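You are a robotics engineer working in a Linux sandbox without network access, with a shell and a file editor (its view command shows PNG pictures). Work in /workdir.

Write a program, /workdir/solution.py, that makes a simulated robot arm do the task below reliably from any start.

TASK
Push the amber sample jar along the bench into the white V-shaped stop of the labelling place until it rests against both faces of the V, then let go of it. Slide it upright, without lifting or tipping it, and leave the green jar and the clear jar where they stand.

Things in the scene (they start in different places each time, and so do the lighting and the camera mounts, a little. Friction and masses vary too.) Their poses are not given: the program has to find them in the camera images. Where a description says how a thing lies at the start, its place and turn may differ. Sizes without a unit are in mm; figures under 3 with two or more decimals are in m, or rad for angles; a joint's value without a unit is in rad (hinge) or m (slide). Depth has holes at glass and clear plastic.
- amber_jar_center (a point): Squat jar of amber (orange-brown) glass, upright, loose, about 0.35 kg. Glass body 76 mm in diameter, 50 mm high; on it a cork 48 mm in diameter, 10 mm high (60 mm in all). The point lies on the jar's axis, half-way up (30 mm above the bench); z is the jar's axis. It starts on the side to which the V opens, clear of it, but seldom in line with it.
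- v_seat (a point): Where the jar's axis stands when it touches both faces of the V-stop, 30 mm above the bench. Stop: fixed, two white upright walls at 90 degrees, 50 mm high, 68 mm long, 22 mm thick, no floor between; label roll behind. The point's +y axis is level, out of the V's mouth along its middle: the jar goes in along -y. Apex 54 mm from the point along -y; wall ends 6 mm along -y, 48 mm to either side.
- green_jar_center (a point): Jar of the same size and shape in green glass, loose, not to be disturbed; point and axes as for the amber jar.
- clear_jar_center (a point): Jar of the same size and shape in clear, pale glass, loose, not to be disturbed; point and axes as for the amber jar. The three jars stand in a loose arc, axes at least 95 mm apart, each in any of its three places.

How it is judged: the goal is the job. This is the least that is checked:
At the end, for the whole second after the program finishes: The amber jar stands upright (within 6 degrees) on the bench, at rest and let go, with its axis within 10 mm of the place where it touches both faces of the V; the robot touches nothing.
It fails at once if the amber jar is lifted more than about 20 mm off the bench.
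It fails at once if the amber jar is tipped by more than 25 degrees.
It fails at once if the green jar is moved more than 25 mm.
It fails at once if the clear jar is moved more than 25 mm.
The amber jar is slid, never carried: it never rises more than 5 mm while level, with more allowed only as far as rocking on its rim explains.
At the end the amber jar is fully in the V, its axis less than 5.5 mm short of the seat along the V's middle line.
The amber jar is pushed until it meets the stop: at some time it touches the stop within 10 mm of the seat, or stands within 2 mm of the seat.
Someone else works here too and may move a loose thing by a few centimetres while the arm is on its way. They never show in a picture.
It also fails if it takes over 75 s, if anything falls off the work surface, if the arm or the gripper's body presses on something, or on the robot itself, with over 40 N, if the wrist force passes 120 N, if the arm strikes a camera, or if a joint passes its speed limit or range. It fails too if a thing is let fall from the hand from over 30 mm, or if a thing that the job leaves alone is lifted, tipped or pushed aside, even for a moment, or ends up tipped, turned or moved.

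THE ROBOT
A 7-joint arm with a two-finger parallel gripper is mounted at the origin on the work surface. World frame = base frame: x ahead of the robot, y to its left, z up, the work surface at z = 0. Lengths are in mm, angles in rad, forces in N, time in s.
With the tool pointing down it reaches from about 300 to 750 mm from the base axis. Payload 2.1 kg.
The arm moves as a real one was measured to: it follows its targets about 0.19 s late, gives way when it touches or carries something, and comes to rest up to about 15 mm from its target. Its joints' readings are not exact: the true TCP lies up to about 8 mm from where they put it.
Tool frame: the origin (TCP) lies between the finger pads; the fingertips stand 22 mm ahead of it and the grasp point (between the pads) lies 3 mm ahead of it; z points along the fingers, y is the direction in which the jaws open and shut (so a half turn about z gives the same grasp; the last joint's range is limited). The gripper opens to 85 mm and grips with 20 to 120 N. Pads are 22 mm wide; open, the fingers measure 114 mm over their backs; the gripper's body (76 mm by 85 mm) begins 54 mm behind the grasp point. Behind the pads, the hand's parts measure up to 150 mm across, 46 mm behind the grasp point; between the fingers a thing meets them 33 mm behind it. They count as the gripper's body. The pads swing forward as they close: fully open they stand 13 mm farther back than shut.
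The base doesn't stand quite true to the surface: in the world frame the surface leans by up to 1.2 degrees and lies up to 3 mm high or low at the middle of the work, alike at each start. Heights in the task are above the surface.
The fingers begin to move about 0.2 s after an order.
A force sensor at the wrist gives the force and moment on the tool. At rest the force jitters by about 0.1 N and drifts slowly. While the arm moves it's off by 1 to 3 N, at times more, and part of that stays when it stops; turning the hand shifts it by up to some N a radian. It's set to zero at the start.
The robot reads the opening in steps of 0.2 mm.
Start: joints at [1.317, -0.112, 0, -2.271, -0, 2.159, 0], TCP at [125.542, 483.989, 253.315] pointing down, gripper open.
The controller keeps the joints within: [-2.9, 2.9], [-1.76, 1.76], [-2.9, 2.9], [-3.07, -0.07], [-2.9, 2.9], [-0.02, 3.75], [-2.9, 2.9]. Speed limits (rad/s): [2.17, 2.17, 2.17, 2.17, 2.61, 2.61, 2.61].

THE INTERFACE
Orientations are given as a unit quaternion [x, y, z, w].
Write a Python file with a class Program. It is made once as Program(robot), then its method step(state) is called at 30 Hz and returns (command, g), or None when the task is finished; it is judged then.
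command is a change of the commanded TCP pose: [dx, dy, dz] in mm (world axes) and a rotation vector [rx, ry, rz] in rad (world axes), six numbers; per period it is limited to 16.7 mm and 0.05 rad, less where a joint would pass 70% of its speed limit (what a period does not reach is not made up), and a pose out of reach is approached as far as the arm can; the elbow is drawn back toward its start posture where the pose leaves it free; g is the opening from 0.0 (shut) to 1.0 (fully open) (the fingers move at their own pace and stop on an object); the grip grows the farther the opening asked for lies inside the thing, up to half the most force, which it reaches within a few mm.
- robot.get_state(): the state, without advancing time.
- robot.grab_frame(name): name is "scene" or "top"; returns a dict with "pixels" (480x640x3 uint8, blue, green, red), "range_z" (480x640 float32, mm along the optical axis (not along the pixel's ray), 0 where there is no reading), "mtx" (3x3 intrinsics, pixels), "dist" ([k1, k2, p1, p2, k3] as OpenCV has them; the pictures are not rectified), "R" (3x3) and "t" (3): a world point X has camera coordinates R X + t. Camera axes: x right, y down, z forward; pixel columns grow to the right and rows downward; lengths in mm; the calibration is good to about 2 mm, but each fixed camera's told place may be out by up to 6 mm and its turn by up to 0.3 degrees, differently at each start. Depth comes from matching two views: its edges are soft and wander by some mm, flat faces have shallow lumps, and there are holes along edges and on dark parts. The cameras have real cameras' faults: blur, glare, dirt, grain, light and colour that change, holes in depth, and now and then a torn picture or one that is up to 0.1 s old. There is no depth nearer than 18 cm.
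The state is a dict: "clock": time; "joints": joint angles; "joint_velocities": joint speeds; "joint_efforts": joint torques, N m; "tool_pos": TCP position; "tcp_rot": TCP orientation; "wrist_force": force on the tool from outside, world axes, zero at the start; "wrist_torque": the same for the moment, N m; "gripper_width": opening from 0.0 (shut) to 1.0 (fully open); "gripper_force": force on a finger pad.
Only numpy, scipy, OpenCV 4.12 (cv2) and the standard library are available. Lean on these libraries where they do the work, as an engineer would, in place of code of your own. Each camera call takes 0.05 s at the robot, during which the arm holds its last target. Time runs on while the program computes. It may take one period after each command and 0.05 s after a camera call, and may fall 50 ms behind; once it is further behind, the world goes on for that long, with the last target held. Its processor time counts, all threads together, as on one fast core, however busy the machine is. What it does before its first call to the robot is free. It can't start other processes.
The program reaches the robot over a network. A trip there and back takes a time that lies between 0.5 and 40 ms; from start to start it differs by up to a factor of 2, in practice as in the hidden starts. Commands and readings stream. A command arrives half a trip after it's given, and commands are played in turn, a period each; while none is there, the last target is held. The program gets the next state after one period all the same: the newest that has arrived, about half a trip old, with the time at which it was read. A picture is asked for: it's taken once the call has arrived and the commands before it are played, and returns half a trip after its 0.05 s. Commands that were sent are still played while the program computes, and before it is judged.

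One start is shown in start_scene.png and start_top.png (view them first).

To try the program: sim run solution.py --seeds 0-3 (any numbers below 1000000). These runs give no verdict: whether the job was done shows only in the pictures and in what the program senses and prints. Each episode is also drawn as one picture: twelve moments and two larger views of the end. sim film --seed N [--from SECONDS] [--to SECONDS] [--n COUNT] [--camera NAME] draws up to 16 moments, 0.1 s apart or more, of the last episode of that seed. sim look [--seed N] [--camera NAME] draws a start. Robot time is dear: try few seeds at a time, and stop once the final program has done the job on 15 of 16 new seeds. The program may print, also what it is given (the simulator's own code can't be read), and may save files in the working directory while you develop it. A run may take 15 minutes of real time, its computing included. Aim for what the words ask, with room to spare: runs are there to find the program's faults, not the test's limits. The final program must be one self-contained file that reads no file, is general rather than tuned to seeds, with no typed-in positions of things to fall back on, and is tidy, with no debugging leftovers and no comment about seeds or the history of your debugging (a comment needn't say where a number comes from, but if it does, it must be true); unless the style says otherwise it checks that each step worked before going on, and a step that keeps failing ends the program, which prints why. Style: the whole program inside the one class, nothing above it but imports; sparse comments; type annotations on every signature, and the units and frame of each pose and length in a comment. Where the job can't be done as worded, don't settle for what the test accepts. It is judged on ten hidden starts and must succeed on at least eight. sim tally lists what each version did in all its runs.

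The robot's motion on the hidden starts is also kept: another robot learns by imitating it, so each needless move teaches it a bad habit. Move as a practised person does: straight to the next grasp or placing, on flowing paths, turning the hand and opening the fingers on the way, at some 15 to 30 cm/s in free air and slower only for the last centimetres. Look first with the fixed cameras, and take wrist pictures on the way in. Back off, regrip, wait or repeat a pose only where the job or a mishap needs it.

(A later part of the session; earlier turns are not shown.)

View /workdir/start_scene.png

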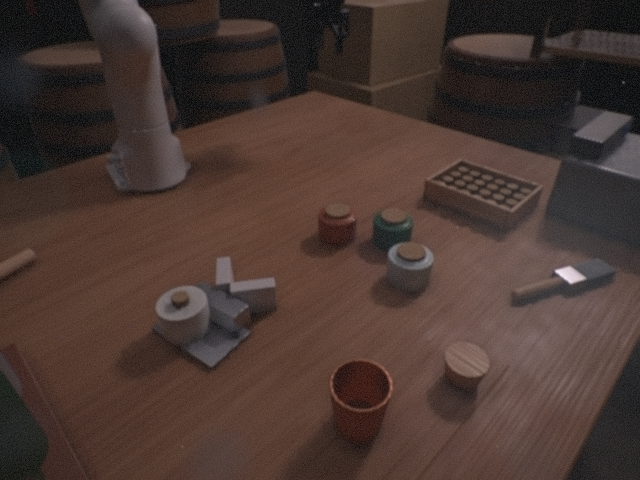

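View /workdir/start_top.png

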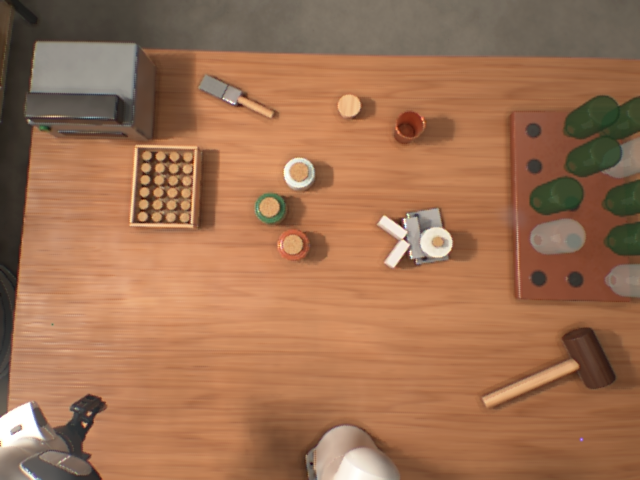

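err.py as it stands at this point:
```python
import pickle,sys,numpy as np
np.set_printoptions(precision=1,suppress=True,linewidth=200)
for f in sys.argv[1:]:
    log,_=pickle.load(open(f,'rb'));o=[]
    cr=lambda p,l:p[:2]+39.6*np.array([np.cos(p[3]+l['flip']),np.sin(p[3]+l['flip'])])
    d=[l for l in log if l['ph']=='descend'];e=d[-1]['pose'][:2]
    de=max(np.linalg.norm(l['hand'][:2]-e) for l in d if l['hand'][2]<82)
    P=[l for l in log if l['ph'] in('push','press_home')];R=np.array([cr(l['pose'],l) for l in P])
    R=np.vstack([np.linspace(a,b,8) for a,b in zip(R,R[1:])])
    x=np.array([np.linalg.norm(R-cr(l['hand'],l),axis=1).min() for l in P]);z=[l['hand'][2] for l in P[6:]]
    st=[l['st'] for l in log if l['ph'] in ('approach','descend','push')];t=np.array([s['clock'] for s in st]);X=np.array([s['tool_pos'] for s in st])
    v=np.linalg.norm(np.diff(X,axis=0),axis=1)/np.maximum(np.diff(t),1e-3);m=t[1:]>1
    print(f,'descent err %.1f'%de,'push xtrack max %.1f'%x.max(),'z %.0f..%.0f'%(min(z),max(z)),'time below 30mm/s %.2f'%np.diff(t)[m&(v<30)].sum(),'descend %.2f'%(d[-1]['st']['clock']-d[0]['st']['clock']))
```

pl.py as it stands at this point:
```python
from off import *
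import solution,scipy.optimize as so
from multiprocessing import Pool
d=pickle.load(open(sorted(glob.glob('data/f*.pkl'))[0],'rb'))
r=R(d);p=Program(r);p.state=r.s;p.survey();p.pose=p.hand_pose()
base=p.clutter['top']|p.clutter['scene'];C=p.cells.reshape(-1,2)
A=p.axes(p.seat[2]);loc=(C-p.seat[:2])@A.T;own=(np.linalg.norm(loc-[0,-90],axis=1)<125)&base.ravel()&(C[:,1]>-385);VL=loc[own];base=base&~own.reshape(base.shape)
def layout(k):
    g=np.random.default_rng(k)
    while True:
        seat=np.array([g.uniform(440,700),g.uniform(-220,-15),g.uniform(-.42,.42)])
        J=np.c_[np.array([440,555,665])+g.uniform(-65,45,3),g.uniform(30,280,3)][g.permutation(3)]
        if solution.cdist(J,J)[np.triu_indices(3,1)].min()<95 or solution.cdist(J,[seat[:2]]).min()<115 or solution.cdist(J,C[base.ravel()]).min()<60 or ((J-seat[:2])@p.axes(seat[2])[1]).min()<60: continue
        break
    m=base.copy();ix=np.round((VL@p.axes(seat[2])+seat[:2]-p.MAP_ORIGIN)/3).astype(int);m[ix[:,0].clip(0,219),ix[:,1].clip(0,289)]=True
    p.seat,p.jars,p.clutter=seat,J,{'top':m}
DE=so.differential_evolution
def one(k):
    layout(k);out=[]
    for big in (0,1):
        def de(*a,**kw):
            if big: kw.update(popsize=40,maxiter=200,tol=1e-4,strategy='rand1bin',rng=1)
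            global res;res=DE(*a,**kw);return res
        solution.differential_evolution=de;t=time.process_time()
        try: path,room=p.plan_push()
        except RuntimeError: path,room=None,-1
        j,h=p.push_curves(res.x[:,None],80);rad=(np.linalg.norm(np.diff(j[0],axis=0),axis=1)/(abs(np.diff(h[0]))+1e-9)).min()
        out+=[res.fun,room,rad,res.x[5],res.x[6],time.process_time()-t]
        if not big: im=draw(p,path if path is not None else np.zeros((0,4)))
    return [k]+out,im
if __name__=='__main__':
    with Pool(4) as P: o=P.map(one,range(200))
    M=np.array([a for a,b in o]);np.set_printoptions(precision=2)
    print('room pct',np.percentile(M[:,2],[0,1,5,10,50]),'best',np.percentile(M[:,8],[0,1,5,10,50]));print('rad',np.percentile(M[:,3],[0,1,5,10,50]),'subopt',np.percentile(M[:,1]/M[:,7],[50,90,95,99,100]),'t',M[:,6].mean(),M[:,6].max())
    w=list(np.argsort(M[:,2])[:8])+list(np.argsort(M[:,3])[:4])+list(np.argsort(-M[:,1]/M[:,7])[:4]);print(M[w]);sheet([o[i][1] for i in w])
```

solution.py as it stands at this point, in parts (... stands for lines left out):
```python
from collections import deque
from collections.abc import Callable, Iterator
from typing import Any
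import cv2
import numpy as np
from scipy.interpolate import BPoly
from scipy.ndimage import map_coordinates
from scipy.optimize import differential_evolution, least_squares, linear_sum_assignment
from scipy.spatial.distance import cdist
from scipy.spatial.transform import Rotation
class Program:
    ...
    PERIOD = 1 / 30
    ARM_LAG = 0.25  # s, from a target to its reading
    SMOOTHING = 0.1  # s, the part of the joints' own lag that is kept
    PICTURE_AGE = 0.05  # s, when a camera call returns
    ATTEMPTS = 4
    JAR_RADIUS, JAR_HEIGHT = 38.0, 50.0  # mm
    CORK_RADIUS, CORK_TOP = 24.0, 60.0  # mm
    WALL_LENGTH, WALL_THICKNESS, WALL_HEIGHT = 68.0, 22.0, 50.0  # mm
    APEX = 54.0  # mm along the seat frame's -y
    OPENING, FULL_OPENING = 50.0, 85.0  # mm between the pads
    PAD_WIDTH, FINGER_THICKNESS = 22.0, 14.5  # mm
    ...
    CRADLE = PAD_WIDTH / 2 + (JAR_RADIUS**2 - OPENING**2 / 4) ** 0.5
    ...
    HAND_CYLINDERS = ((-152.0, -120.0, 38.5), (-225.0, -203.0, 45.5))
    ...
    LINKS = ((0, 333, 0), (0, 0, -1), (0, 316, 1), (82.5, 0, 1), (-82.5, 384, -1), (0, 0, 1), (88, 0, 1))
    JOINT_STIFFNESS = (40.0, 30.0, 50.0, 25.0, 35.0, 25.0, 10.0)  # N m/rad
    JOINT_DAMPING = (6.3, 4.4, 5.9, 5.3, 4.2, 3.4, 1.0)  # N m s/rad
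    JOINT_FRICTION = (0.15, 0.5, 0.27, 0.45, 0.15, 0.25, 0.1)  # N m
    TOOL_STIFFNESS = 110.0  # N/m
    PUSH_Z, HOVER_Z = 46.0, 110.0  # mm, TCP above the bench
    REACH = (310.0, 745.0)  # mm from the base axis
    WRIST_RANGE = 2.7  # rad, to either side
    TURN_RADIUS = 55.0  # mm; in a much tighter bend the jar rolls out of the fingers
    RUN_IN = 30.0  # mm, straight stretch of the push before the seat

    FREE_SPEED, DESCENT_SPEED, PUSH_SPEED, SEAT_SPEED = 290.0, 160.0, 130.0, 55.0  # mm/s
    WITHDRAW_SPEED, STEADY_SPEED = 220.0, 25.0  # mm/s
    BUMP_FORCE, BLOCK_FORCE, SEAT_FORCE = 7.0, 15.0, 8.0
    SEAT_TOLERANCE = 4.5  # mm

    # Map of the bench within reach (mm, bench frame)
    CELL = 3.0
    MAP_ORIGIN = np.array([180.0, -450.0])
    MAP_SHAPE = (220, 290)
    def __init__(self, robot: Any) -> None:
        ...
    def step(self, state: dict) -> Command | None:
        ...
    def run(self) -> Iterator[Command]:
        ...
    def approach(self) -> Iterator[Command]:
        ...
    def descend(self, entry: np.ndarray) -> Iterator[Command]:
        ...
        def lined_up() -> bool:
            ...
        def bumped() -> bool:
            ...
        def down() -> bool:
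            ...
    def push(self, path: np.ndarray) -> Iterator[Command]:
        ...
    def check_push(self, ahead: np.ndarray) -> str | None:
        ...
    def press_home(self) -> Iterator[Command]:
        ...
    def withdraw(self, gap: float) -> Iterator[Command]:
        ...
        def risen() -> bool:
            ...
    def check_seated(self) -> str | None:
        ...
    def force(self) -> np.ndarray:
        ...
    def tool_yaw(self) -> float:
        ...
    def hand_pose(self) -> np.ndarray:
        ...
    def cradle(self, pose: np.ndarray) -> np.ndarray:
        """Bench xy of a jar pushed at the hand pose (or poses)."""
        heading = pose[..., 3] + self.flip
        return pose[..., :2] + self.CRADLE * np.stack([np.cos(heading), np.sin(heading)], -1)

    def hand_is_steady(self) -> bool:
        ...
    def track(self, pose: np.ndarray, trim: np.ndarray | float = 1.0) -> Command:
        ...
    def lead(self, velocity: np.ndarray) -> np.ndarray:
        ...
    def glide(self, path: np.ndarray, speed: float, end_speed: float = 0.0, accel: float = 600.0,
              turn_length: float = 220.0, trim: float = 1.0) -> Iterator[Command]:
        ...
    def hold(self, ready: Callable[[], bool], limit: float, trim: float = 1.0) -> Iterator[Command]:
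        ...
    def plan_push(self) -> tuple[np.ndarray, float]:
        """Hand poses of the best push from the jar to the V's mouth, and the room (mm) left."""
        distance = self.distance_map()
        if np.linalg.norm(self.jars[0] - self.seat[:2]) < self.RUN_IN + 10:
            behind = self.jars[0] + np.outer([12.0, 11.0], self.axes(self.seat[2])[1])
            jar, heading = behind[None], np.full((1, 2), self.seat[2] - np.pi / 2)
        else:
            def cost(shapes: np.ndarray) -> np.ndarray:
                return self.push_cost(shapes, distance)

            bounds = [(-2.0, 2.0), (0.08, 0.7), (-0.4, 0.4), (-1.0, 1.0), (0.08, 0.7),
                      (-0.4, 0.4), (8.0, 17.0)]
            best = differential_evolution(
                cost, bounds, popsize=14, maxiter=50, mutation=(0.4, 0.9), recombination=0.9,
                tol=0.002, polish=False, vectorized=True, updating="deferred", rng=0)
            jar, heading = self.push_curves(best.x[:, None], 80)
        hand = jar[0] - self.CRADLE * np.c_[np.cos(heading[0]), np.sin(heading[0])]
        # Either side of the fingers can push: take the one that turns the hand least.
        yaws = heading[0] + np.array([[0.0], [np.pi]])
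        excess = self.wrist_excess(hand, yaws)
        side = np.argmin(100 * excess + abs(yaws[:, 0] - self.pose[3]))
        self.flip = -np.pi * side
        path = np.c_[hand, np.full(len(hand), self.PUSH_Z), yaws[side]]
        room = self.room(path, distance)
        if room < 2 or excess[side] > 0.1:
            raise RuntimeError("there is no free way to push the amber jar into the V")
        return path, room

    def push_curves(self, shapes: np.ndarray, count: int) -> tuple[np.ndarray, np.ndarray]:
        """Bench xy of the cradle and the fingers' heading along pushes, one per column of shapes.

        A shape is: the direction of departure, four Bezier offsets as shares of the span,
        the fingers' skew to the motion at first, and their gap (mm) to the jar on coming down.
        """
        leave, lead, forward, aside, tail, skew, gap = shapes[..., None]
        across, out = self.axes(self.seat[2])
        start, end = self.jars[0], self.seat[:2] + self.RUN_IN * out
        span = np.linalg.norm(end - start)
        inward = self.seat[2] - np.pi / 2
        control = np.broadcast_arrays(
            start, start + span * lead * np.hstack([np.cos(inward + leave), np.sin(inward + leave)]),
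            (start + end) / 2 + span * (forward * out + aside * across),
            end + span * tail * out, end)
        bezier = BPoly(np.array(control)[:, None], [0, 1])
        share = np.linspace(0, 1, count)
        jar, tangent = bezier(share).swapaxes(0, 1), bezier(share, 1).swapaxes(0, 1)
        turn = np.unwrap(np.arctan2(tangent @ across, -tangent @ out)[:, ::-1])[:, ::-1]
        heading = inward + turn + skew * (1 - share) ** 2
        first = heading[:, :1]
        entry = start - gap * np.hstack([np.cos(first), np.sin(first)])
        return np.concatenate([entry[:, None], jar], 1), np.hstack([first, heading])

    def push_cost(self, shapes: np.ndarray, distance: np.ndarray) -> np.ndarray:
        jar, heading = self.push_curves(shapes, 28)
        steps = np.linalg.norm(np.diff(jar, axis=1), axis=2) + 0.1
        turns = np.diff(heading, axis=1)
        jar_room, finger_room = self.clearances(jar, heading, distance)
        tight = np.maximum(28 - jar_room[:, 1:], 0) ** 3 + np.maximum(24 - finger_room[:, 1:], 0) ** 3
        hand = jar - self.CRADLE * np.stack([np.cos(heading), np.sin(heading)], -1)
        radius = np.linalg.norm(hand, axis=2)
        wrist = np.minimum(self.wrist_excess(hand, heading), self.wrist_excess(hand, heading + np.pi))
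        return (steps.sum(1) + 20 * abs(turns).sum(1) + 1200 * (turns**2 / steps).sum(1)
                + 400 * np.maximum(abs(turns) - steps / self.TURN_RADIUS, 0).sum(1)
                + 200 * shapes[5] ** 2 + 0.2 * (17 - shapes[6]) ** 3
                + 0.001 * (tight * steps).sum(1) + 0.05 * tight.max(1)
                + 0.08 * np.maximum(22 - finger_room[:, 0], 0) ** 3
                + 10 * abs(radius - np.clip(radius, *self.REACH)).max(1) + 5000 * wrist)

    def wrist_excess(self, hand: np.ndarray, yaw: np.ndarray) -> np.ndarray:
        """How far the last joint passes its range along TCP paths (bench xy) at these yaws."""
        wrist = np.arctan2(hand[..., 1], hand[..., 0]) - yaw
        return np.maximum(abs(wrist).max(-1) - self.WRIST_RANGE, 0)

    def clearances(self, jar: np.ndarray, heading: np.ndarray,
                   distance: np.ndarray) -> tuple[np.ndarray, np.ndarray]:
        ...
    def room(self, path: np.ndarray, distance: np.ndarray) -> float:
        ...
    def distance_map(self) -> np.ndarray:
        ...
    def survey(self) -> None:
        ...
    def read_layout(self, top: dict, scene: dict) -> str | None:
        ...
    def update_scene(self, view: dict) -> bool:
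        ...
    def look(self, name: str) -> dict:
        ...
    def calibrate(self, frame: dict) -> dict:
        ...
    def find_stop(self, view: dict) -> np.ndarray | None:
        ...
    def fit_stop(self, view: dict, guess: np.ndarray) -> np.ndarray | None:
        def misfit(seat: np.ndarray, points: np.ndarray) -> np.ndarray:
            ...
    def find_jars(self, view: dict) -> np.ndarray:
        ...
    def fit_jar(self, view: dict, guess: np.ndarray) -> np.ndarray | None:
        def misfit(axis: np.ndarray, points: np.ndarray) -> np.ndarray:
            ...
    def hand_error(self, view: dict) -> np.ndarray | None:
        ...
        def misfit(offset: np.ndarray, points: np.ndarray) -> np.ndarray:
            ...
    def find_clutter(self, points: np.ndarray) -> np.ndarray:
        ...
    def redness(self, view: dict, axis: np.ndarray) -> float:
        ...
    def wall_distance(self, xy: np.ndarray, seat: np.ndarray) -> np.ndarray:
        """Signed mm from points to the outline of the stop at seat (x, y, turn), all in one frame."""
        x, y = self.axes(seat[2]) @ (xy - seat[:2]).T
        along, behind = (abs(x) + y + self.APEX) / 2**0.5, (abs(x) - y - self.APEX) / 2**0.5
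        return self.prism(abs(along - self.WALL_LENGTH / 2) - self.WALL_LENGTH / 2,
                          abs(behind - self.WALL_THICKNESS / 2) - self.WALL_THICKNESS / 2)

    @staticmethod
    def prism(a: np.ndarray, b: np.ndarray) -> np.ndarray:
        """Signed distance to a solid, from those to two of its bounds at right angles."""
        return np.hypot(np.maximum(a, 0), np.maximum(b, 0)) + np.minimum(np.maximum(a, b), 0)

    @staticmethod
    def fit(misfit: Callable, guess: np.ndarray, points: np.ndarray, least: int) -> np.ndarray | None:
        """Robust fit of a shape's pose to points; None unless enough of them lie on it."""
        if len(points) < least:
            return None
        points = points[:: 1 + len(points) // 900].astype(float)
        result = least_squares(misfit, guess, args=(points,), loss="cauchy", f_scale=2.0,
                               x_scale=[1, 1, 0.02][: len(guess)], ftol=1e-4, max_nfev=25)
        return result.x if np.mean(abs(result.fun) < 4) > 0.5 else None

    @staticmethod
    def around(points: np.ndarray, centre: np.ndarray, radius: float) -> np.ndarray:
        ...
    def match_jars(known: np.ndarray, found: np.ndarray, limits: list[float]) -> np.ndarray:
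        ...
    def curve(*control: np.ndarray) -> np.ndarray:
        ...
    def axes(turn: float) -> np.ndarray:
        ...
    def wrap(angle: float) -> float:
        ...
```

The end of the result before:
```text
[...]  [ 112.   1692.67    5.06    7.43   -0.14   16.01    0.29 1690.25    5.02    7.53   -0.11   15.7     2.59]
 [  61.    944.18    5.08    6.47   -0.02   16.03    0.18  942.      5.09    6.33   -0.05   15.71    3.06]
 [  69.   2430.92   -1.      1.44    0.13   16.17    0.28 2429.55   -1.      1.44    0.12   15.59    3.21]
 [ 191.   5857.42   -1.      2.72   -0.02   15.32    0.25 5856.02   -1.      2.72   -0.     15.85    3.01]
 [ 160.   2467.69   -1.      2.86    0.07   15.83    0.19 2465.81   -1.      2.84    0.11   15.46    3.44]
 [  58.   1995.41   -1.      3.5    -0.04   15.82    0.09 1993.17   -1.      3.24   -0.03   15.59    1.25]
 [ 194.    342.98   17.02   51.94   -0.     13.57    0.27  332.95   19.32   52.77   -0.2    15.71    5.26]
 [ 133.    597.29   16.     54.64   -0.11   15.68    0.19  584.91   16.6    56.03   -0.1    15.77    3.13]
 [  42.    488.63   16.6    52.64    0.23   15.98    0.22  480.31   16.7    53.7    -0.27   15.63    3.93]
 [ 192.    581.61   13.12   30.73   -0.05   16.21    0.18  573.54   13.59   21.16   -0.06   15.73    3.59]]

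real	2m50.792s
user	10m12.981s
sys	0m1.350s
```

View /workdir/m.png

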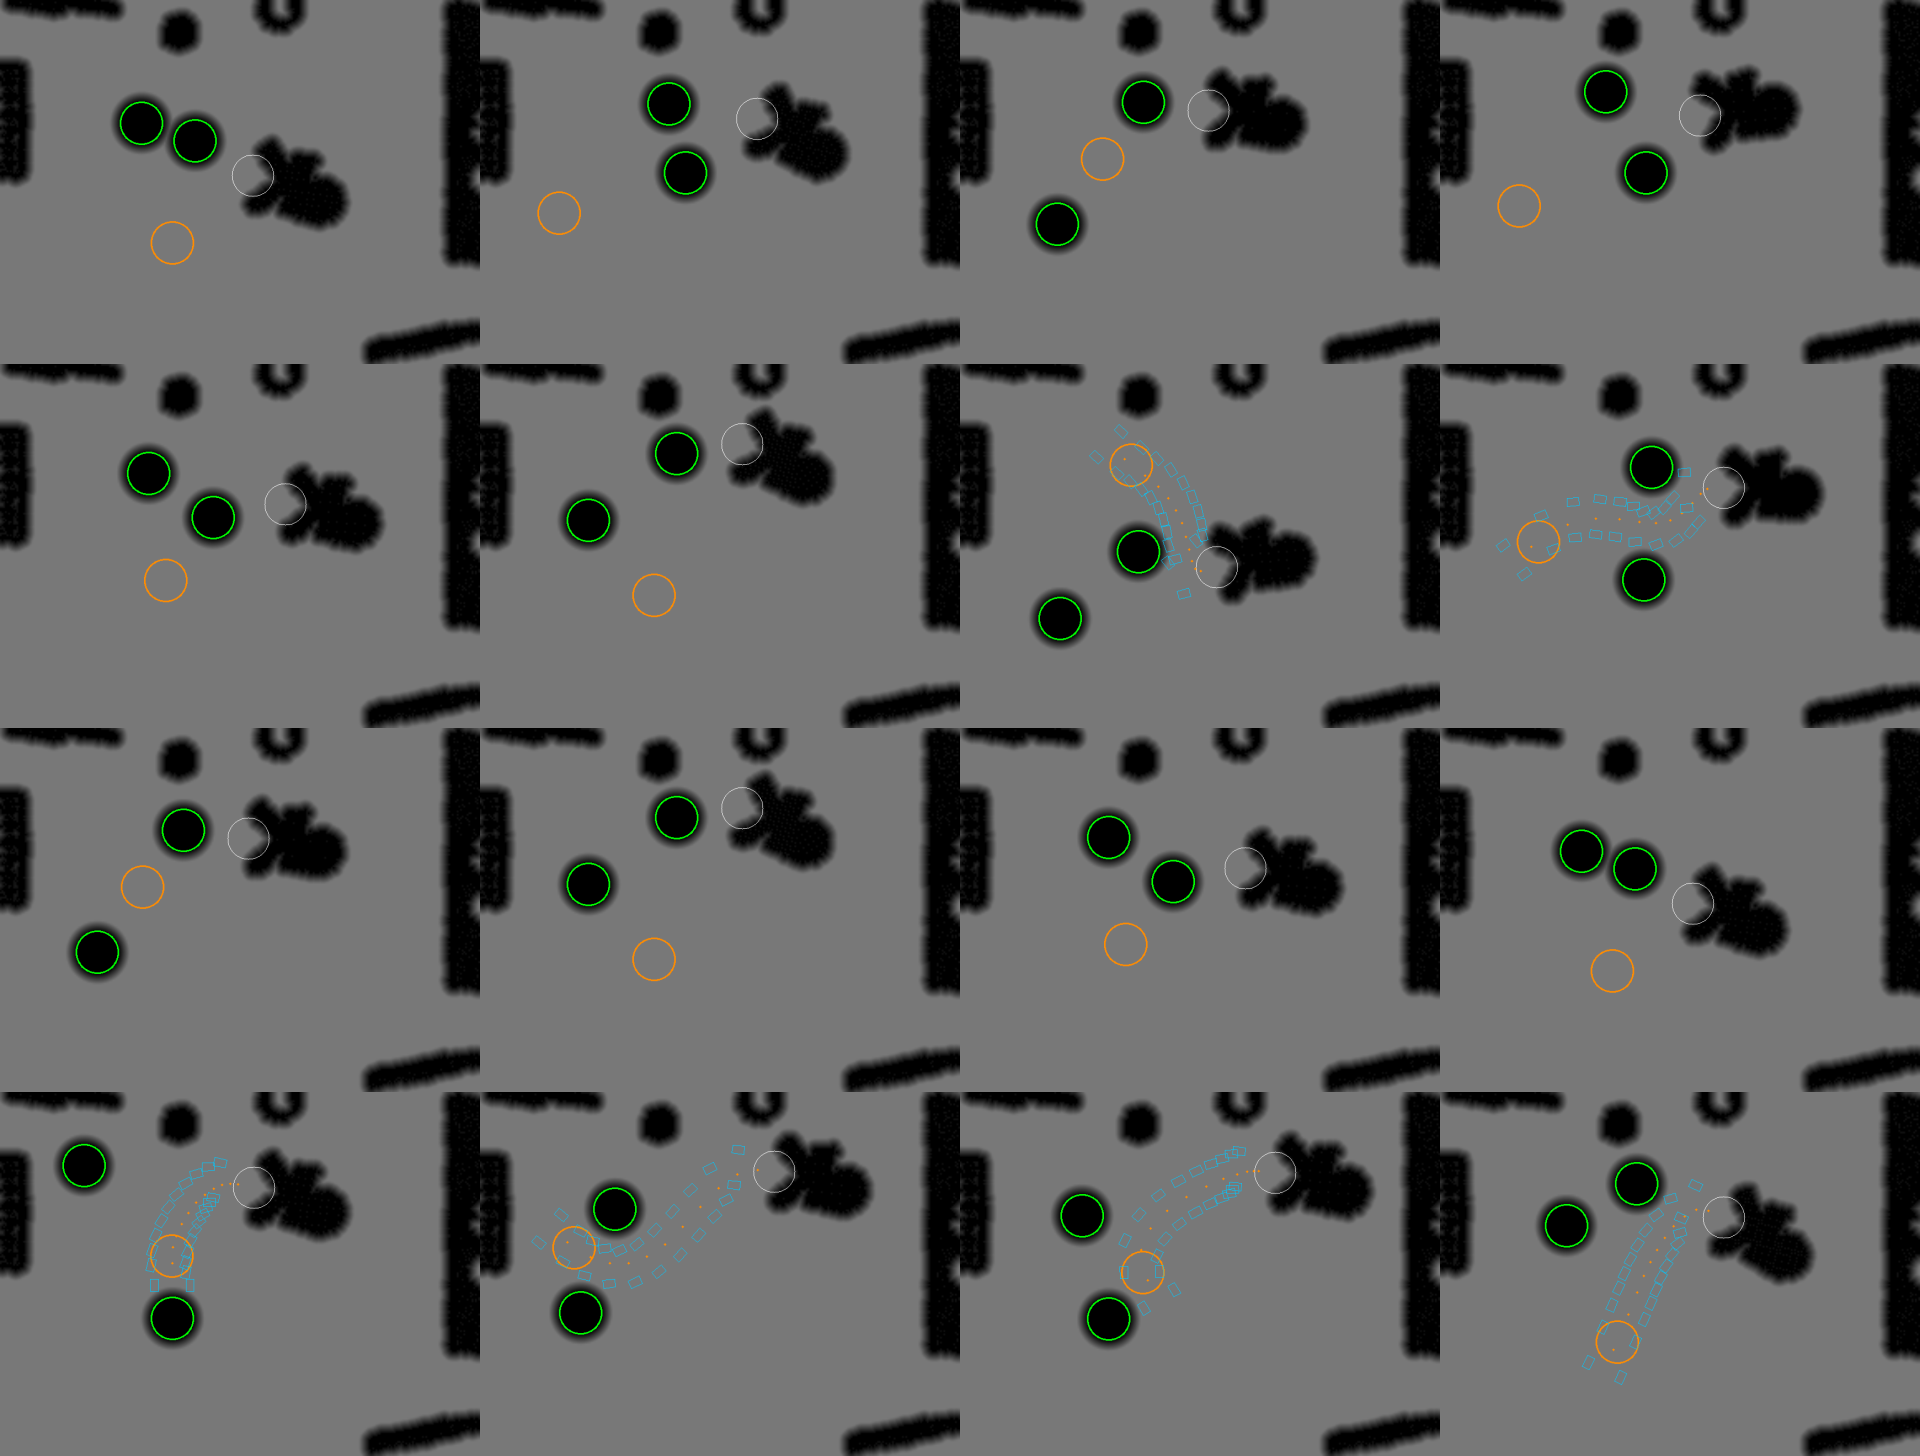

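```bash
cd /workdir; python3 - <<'E'
s=open('solution.py').read()
def rep(a,b):
    global s
    assert s.count(a)==1,a
    s=s.replace(a,b)
def between(a,b,new):
    global s
    i=s.index(a); j=s.index(b,i); s=s[:i]+new+s[j:]
between('''            bounds = [''','''            best = diff''','')
rep('cost, bounds, popsize=14, maxiter=50','cost, self.SHAPE_BOUNDS, popsize=11, maxiter=60')
rep('''
    FREE_SPEED,''','''    SHAPE_BOUNDS = (
        (-2.0, 2.0), (-0.8, 0.8),  # directions of leaving and arriving, from the V's middle line
        (0.08, 0.7), (0.08, 0.7),  # lengths of the Bezier's end handles, as shares of its span
        (-0.4, 0.4), (-1.0, 1.0),  # its middle control point along and across, likewise
        (-0.4, 0.4),  # the fingers' skew to the motion at first
        (8.0, 17.0),  # mm the fingers come down short of the jar
        (15.0, RUN_IN))  # mm the curve ends short of the seat

    FREE_SPEED,''')
between('''        """Bench xy of the cradle and''','''        bezier = BPoly''','''        """Bench xy of the cradle and the fingers' heading along pushes, one per column of shapes."""
        leave, arrive, head, tail, forward, aside, skew, gap, run_in = shapes[..., None]
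        across, out = self.axes(self.seat[2])
        inward = self.seat[2] - np.pi / 2
        start, end = self.jars[0], self.seat[:2] + run_in * out
        span = np.linalg.norm(start - self.seat[:2] - self.RUN_IN / 2 * out)
        control = np.broadcast_arrays(
            start, start + span * head * self.direction(inward + leave[:, 0]),
            (start + end) / 2 + span * (forward * out + aside * across),
            end - span * tail * self.direction(inward + arrive[:, 0]), end)
''')
rep('''skew * (1 - share) ** 2
''','''skew * (1 - share) ** 2 - 0.45 * arrive * share**2
''')
rep("np.hstack([np.cos(first), np.sin(first)])","self.direction(first[:, 0])")
rep("np.stack([np.cos(heading), np.sin(heading)], -1)\n        radius","self.direction(heading)\n        radius")
rep("np.c_[np.cos(heading[0]), np.sin(heading[0])]","self.direction(heading[0])")
rep('''        heading = pose[..., 3] + self.flip
        return pose[..., :2] + self.CRADLE * np.stack([np.cos(heading), np.sin(heading)], -1)
''','''        return pose[..., :2] + self.CRADLE * self.direction(pose[..., 3] + self.flip)
''')
rep('''    @staticmethod
    def axes(''','''    @staticmethod
    def direction(angle: np.ndarray) -> np.ndarray:
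        return np.stack([np.cos(angle), np.sin(angle)], -1)

    @staticmethod
    def axes(''')
between('        return (steps.sum(1) + 20','    def wrist_excess','''        arrive, (skew, gap, run_in) = shapes[1], shapes[6:]
        travel = steps.sum(1) + run_in + 20 * abs(turns).sum(1) + 1200 * (turns**2 / steps).sum(1)
        slipping = (400 * np.maximum(abs(turns) - steps / self.TURN_RADIUS, 0).sum(1)
                    + 200 * skew**2 + 400 * arrive**2 + 0.3 * (self.RUN_IN - run_in) ** 2)
        grazing = (0.001 * (tight * steps).sum(1) + 0.05 * tight.max(1) + 0.2 * (17 - gap) ** 3
                   + 0.08 * np.maximum(22 - finger_room[:, 0], 0) ** 3)
        straining = 10 * abs(radius - np.clip(radius, *self.REACH)).max(1) + 5000 * wrist
        return travel + slipping + grazing + straining

''')
open('solution.py','w').write(s)
t=open('pl.py').read()
t=t.replace("for big in (0,1)","for big in (0,)").replace("res.x[5],res.x[6]","res.x[1],res.x[8]").replace("return [k]+out,im","return [k]+out+out,im").replace("np.argsort(-M[:,1]/M[:,7])[:4]","np.argsort(-abs(M[:,4]))[[10,30,60,100]]")
open('pl.py','w').write(t)
E
export OMP_NUM_THREADS=1 OPENBLAS_NUM_THREADS=1; time python3 pl.py | cut -c1-100
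```

View /workdir/m.png

```text
room pct [-1.   -1.   11.67 16.03 24.81] best [-1.   -1.   11.67 16.03 24.81]
rad [ 4.39  5.95 37.59 48.25 70.04] subopt [1. 1. 1. 1. 1.] t 0.32474299043000004 0.614806379
[[  58.   1309.75   -1.      4.39   -0.13   22.13    0.41 1309.75   -1.      4.39   -0.13   22.13   
 [  37.   7022.69   -1.     18.4    -0.03   24.13    0.31 7022.69   -1.     18.4    -0.03   24.13   
 [  69.   2484.74   -1.      8.64   -0.11   15.13    0.31 2484.74   -1.      8.64   -0.11   15.13   
 [ 191.   5346.42   -1.      5.77   -0.35   18.63    0.26 5346.42   -1.      5.77   -0.35   18.63   
 [ 160.   2373.77   -1.      8.47   -0.16   20.43    0.27 2373.77   -1.      8.47   -0.16   20.43   
 [  84.   2286.15    2.28   52.38    0.26   29.61    0.25 2286.15    2.28   52.38    0.26   29.61   
 [ 153.   2456.91    3.14   75.11   -0.22   29.98    0.47 2456.91    3.14   75.11   -0.22   29.98   
 [ 112.   1698.16    5.01   10.5     0.07   24.72    0.33 1698.16    5.01   10.5     0.07   24.72   
 [  58.   1309.75   -1.      4.39   -0.13   22.13    0.41 1309.75   -1.      4.39   -0.13   22.13   
 [ 191.   5346.42   -1.      5.77   -0.35   18.63    0.26 5346.42   -1.      5.77   -0.35   18.63   
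 [ 119.   2378.32    8.98    5.95   -0.18   26.88    0.48 2378.32    8.98    5.95   -0.18   26.88   
 [ 160.   2373.77   -1.      8.47   -0.16   20.43    0.27 2373.77   -1.      8.47   -0.16   20.43   
 [  61.    853.12    8.2    32.9     0.32   25.      0.41  853.12    8.2    32.9     0.32   25.     
 [ 107.    445.34   23.85   54.23    0.12   29.99    0.32  445.34   23.85   54.23    0.12   29.99   
 [  31.    469.1    25.07   75.08    0.07   30.      0.23  469.1    25.07   75.08    0.07   30.     
 [  35.    500.25   24.54   51.91   -0.05   30.      0.23  500.25   24.54   51.91   -0.05   30.     

real	0m21.232s
user	1m13.452s
sys	0m1.257s
```

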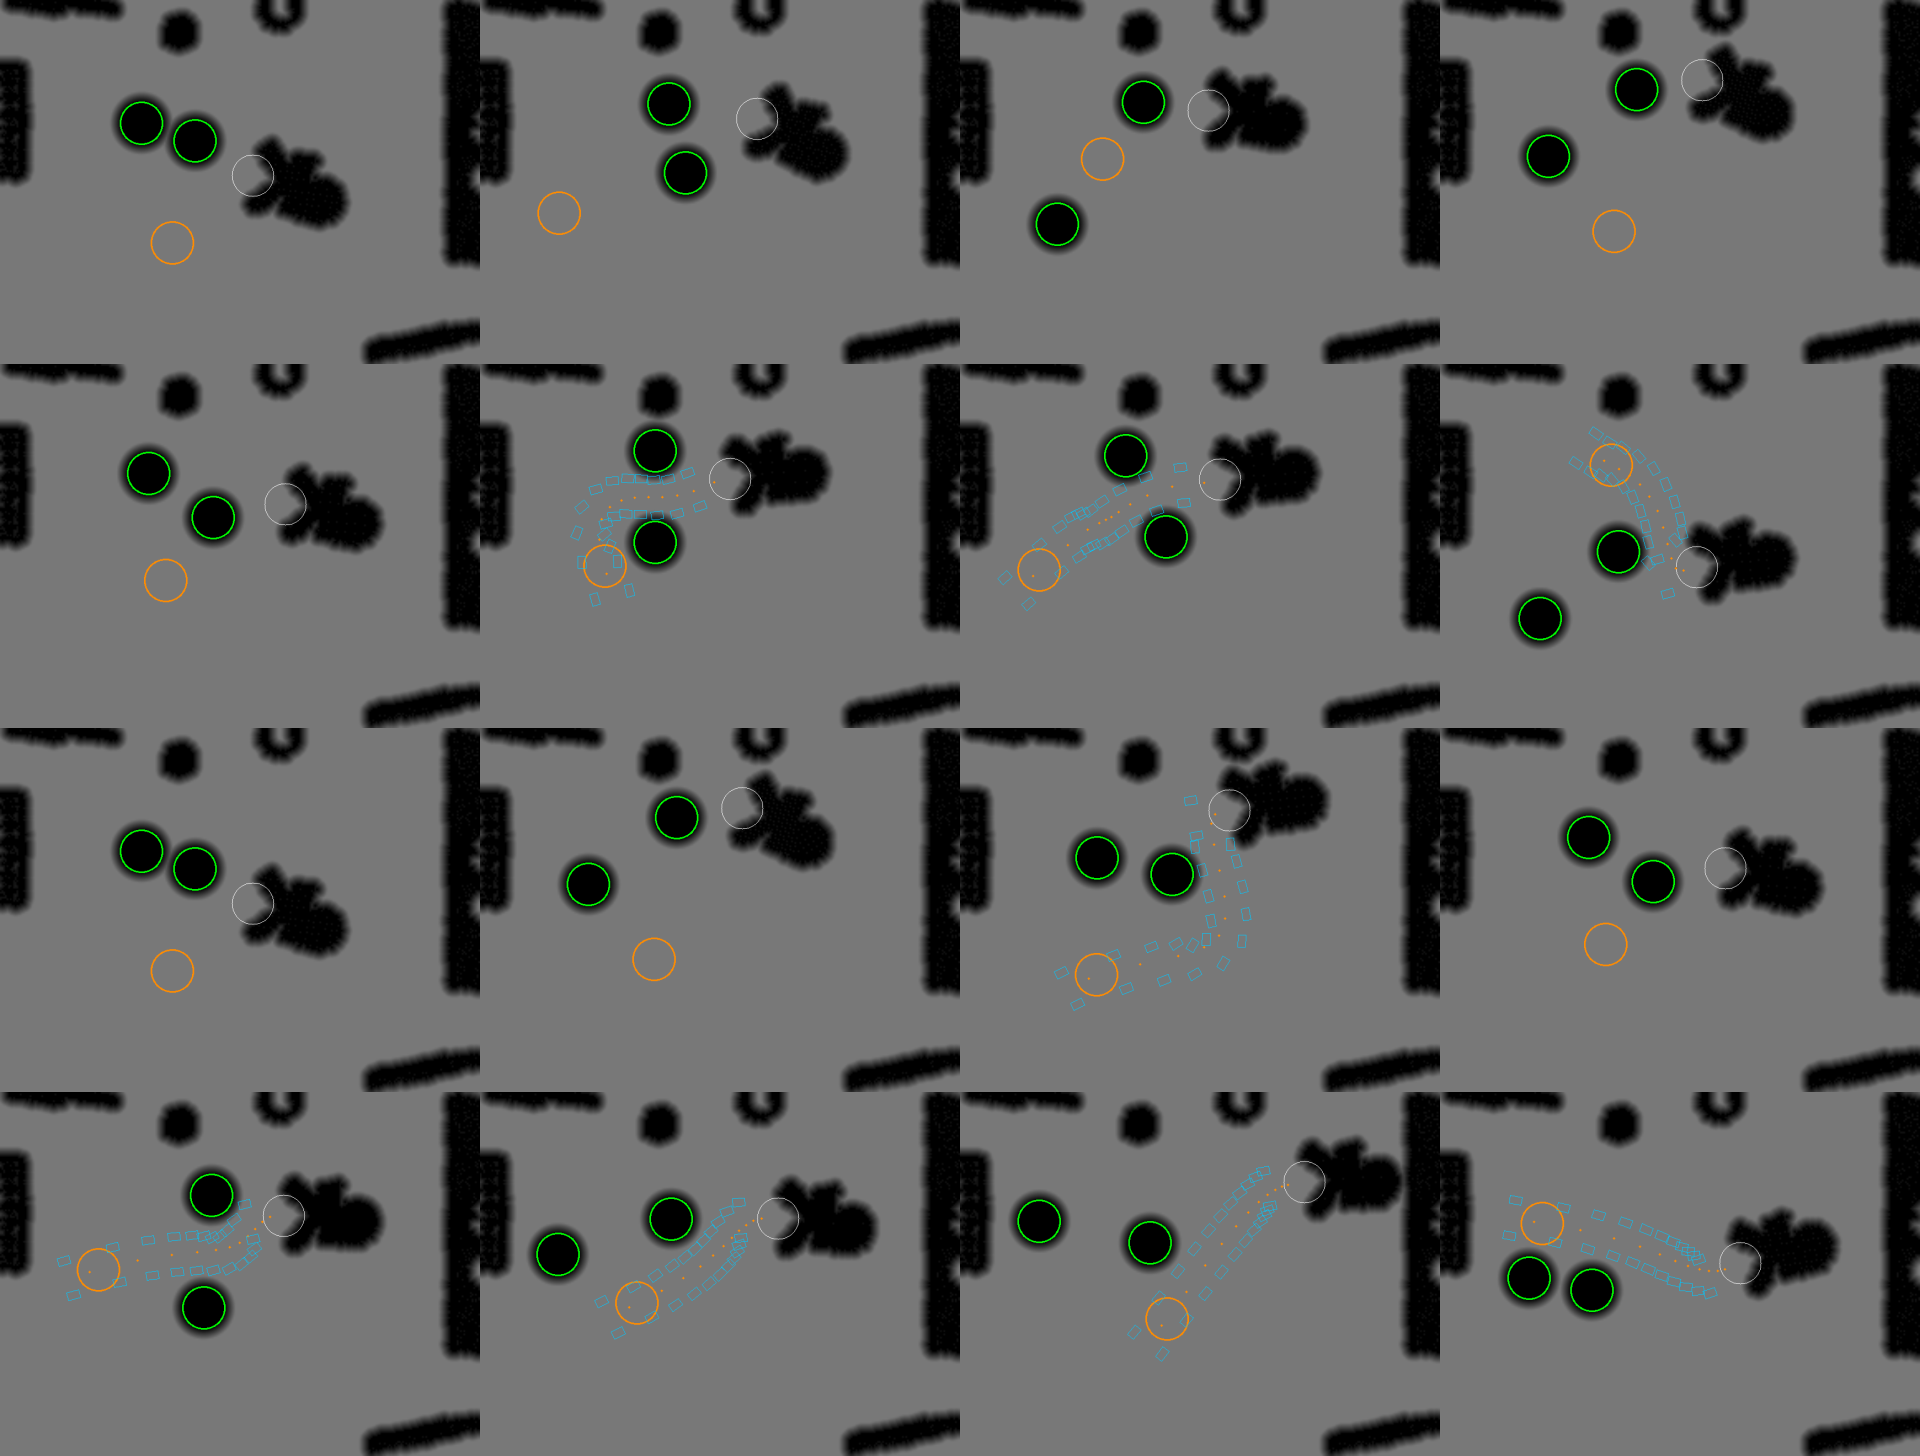

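```bash
cd /workdir; mv data/r*.pkl old/; cat solution.py tail.py > dev.py; sim run dev.py --seeds 7,9,15,23,28,39 | grep -v "^    The amber\|end$"; python3 err.py data/r*.pkl
```

```text
seed 7: ran (10.67 s, 0.2 s of it while the program computed)
  peaks (forces smoothed over 0.04 s; joint_speed as a share of its limit): {'wrist_N': 14.55, 'joint_speed': 0.42}
  printed:
    0.11 layout None [507.7 -32.8 -12.4] [673.   68.8 418.1 125.2 571.2 213.6] [0.8 0.9]
    0.11 plan room 36.8 [726.5  83.3  46.   15.1] len 209
    3.66 hand [-4.8  4.8] at [-3.5 -6.8 16.5  0. ]
    3.66 update True [ 0.6  0.6 -0.3 -0.4 -0.3 -0.3] in cradle [10.  -6.9]
    3.66 approach done  F [-0.1 -0.8 -1. ] cradle in seat [146. 139.] z 117.7
    4.72 descend done  F [ 0.1 -0.9  0.1] cradle in seat [153.7 141.9] z 59.7
    6.08 update True [-2.8 -0.6 -0.1  0.7 -0.4  0.1] in cradle [ 1.7 -0.6]
    6.08 hand [-1.8 -0.6] at [27.1  6.1 -3.6 -0.1]
    7.12 push done  F [-0.3  0.6  0.1] cradle in seat [ 3.6 39.4] z 43.3
    8.18 press_home done  F [ 2.9  9.2 -1.1] cradle in seat [ 2.3 -0.1] z 43.7
    9.32 withdraw done  F [ 0.1 -0.2  0.4] cradle in seat [ 1.6 21.1] z 98.7
    9.37  FINAL jar in seat frame [-0.9  1. ]
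    /workdir/data/r508_-33.pkl
seed 9: ran (11.92 s, 0.23 s of it while the program computed)
  peaks (forces smoothed over 0.04 s; joint_speed as a share of its limit): {'wrist_N': 16.85, 'joint_speed': 0.44}; upsets: ['amber_jar was moved 22 mm at 2.1 s']
  printed:
    0.11 layout None [ 663.4 -198.3   -1.8] [418.9 170.  686.1 127.8 525.3 204.7] [-6.6  0. ]
    0.11 plan room 25.1 [384.4 213.8  46.  128.2] len 442
    2.50 hand [-3.2  1.3] at [-0.6 -0.5 18.9 -0. ]
    2.50 update True [-18.6 -10.6   0.4   0.4   0.4  -0.1] in cradle [ 12.9 -20.1]
    2.50 plan room 35.0 [362.9 200.5  46.  132.3] len 446
    3.33 hand [-0.5  0.5] at [ 0.9 -0.5 -1.8 -0. ]
    3.33 update True [-0.1  0.2  0.1 -0.2 -0.9 -0.3] in cradle [14.7  0.2]
    3.33 approach done  F [-0.2  0.3 -0.2] cradle in seat [-285.4  360.4] z 108.3
    4.03 descend done  F [ 0.1  0.8 -0.6] cradle in seat [-286.4  363.3] z 59.1
    6.33 update True [-3.1  6.6  0.1  0.   1.1  0.5] in cradle [-8.1  1.9]
    6.33 hand [-3.4  6.4] at [-18.8  21.3  -1.5   0. ]
    8.06 push done  F [-0.2  2.5  1.3] cradle in seat [-1.8 45.2] z 45.6
    9.39 press_home done  F [-1.4 11.1  1.8] cradle in seat [-0.4 -6.9] z 45.9
    10.56 withdraw done  F [-0.1  0.2  0.4] cradle in seat [ 0.6 13.3] z 96.6
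    10.62  FINAL jar in seat frame [0.4 0.4]
    /workdir/data/r663_-198.pkl
seed 15: ran (10.79 s, 0.19 s of it while the program computed)
  peaks (forces smoothed over 0.04 s; joint_speed as a share of its limit): {'wrist_N': 15.64, 'joint_speed': 0.42}
  printed:
    0.12 layout None [ 542.  -128.1  -26.4] [506.3 242.9 667.6 106.1 481.5  87.5] [ 0.6 -2.1]
    0.12 plan room 14.9 [473.9 288.1  46.  125.6] len 386
    2.60 hand [-6.6  4.9] at [ 1.7 -5.5 19.6 -0. ]
    2.60 update True [-1.3 -0.9  0.  -0.4 -0.  -0.7] in cradle [10.6  0.7]
    2.60 approach done  F [-0.  -0.3  0.1] cradle in seat [-216.1  321.9] z 120.6
    3.60 descend done  F [-0.9  0.6 -0.2] cradle in seat [-210.9  324.8] z 60.5
    5.09 update True [-1.1 -1.3  0.2  0.2 -0.3  0.5] in cradle [ 0.3 -1.5]
    5.09 hand [-0.1  0.2] at [-11.2  23.   -3.6   0.1]
    7.16 push done  F [0.9 1.5 0.5] cradle in seat [-1.8 46.3] z 42.8
    8.29 press_home done  F [ 7.1  8.1 -1.8] cradle in seat [ 1.7 -2.8] z 44.2
    9.43 withdraw done  F [0.1 0.3 0.6] cradle in seat [-1.9 18.5] z 96.9
    9.49  FINAL jar in seat frame [ 0.6 -0.2]
    /workdir/data/r542_-128.pkl
seed 23: ran (10.22 s, 0.28 s of it while the program computed)
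  peaks (forces smoothed over 0.04 s; joint_speed as a share of its limit): {'wrist_N': 16.27, 'joint_speed': 0.36}; upsets: ['amber_jar was moved 27 mm at 2.4 s']
  printed:
    0.11 layout None [ 639.6 -109.9  -10.4] [605.7  48.8 576.2 171.5 438.7 134.2] [-1.2  2.9]
    0.11 plan room 22.0 [586.6 100.6  46.  110.2] len 156
    3.17 hand [-5.2  1.2] at [-1.8 -4.  16.  -0. ]
    3.17 update True [20.6 16.  -0.   0.1 -0.5  0.1] in cradle [ 4.6 28.3]
    3.17 plan room 20.0 [603.1 114.3  46.  115.1] len 165
    4.01 hand [-0.1  0.2] at [ 1.   4.  -2.8 -0. ]
    4.01 update True [ 0.   0.2  0.2 -0.5  1.1  0.3] in cradle [18.1 -2.1]
    4.01 approach done  F [-0.4  1.   0.2] cradle in seat [-53.2 186.2] z 106.7
    4.71 descend done  F [-0.4  1.1 -0.1] cradle in seat [-55.9 179.9] z 59.1
    5.90 update True [-1.   0.4  0.   0.  -0.5 -0.2] in cradle [-1.6 -1. ]
    5.90 hand [-0.4  0.2] at [-4.2 29.8 -1.3  0.1]
    6.50 push done  F [-0.3  2.2  0.9] cradle in seat [-1.4 45.4] z 44.8
    7.70 press_home done  F [-0.5 11.1  2.4] cradle in seat [ 0.9 -3.7] z 44.8
    8.87 withdraw done  F [-0.4  0.2  0.3] cradle in seat [-0.5 16.5] z 96.6
    8.93  FINAL jar in seat frame [-0.7 -0.5]
    /workdir/data/r640_-110.pkl
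seed 28: ran (9.54 s, 0.14 s of it while the program computed)
  peaks (forces smoothed over 0.04 s; joint_speed as a share of its limit): {'wrist_N': 14.07, 'joint_speed': 0.41}
  printed:
    0.11 layout None [690.8 -67.2  -5.7] [646.2  38.  404.9 146.8 579.  170.1] [1.6 0.4]
    0.11 plan room 35.1 [609.2  79.1  46.  132. ] len 117
    3.30 hand [-6.4  8.9] at [-2.4 -3.8 15.5 -0. ]
    3.30 update True [ 0.3  0.  -0.5 -0.1 -0.4 -0.2] in cradle [14.6  4.9]
    3.30 approach done  F [ 0.9  0.1 -0.5] cradle in seat [-75.9 115.8] z 116.9
    4.37 descend done  F [ 0.2 -0.3 -0. ] cradle in seat [-66.7 112.1] z 58.8
    5.19 update True [-1.4 -0.5  0.6  0.3  0.   0. ] in cradle [-1.5 -1.5]
    5.19 hand [0.6 0.5] at [-15.3  14.7  -1.7   0.1]
    5.99 push done  F [-0.2  0.7  0.6] cradle in seat [-0.4 38.4] z 44.6
    7.06 press_home done  F [0.7 9.1 1.8] cradle in seat [ 1.3 -1.9] z 44.5
    8.19 withdraw done  F [-0.3 -0.   0.7] cradle in seat [ 0.7 16.2] z 97.0
    8.24  FINAL jar in seat frame [-0.7  0.4]
    /workdir/data/r691_-67.pkl
seed 39: ran (9.86 s, 0.17 s of it while the program computed)
  peaks (forces smoothed over 0.04 s; joint_speed as a share of its limit): {'wrist_N': 14.62, 'joint_speed': 0.38}
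  printed:
    0.11 layout None [513.3 -30.2 -10.6] [550.2 216.8 470.2 146.7 664.7 141.9] [2.5 2.8]
    0.11 plan room 16.4 [525.2 266.2  46.  116.9] len 249
    2.74 hand [-3.1  2.2] at [ 0.4 -4.3 12.7 -0. ]
    2.74 update True [ 0.   0.3 -0.6 -0.1 -1.1 -0.3] in cradle [11.5  2. ]
    2.74 approach done  F [ 1.  -0.2 -0.7] cradle in seat [-22.2 260.7] z 114.5
    3.64 descend done  F [-0.6  0.2 -0.4] cradle in seat [-19.1 261.7] z 60.3
    4.87 update True [ 0.3 -1.   0.6  0.2  0.6  0.2] in cradle [0.2 0.3]
    4.87 hand [1.5 0.7] at [-4.8 24.1 -2.9  0.1]
    6.27 push done  F [ 0.1  0.2 -0.6] cradle in seat [ 2.2 40.3] z 42.7
    7.37 press_home done  F [ 2.6  8.8 -1.7] cradle in seat [ 1.  -3.1] z 43.2
    8.50 withdraw done  F [ 0.3 -0.2  0.5] cradle in seat [ 1.8 20.7] z 98.3
    8.56  FINAL jar in seat frame [-0.9 -0.6]
    /workdir/data/r513_-30.pkl
seed 7 drawn, picture: /workdir/pics/film_24_7.png
seed 9 drawn, picture: /workdir/pics/film_24_9.png
seed 15 drawn, picture: /workdir/pics/film_24_15.png
seed 23 drawn, picture: /workdir/pics/film_24_23.png
seed 28 drawn, picture: /workdir/pics/film_24_28.png
seed 39 drawn, picture: /workdir/pics/film_24_39.png
6 run
data/r508_-33.pkl descent err 0.5 push xtrack max 2.2 z 38..44 time below 30mm/s 0.40 descend 1.08
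data/r513_-30.pkl descent err 0.5 push xtrack max 3.1 z 38..43 time below 30mm/s 0.53 descend 0.93
data/r542_-128.pkl descent err 1.4 push xtrack max 4.0 z 38..44 time below 30mm/s 0.40 descend 1.02
data/r640_-110.pkl descent err 2.3 push xtrack max 5.3 z 38..45 time below 30mm/s 0.53 descend 0.73
data/r663_-198.pkl descent err 2.8 push xtrack max 4.5 z 40..46 time below 30mm/s 0.60 descend 0.73
data/r691_-67.pkl descent err 2.5 push xtrack max 3.6 z 37..45 time below 30mm/s 0.30 descend 1.08
```

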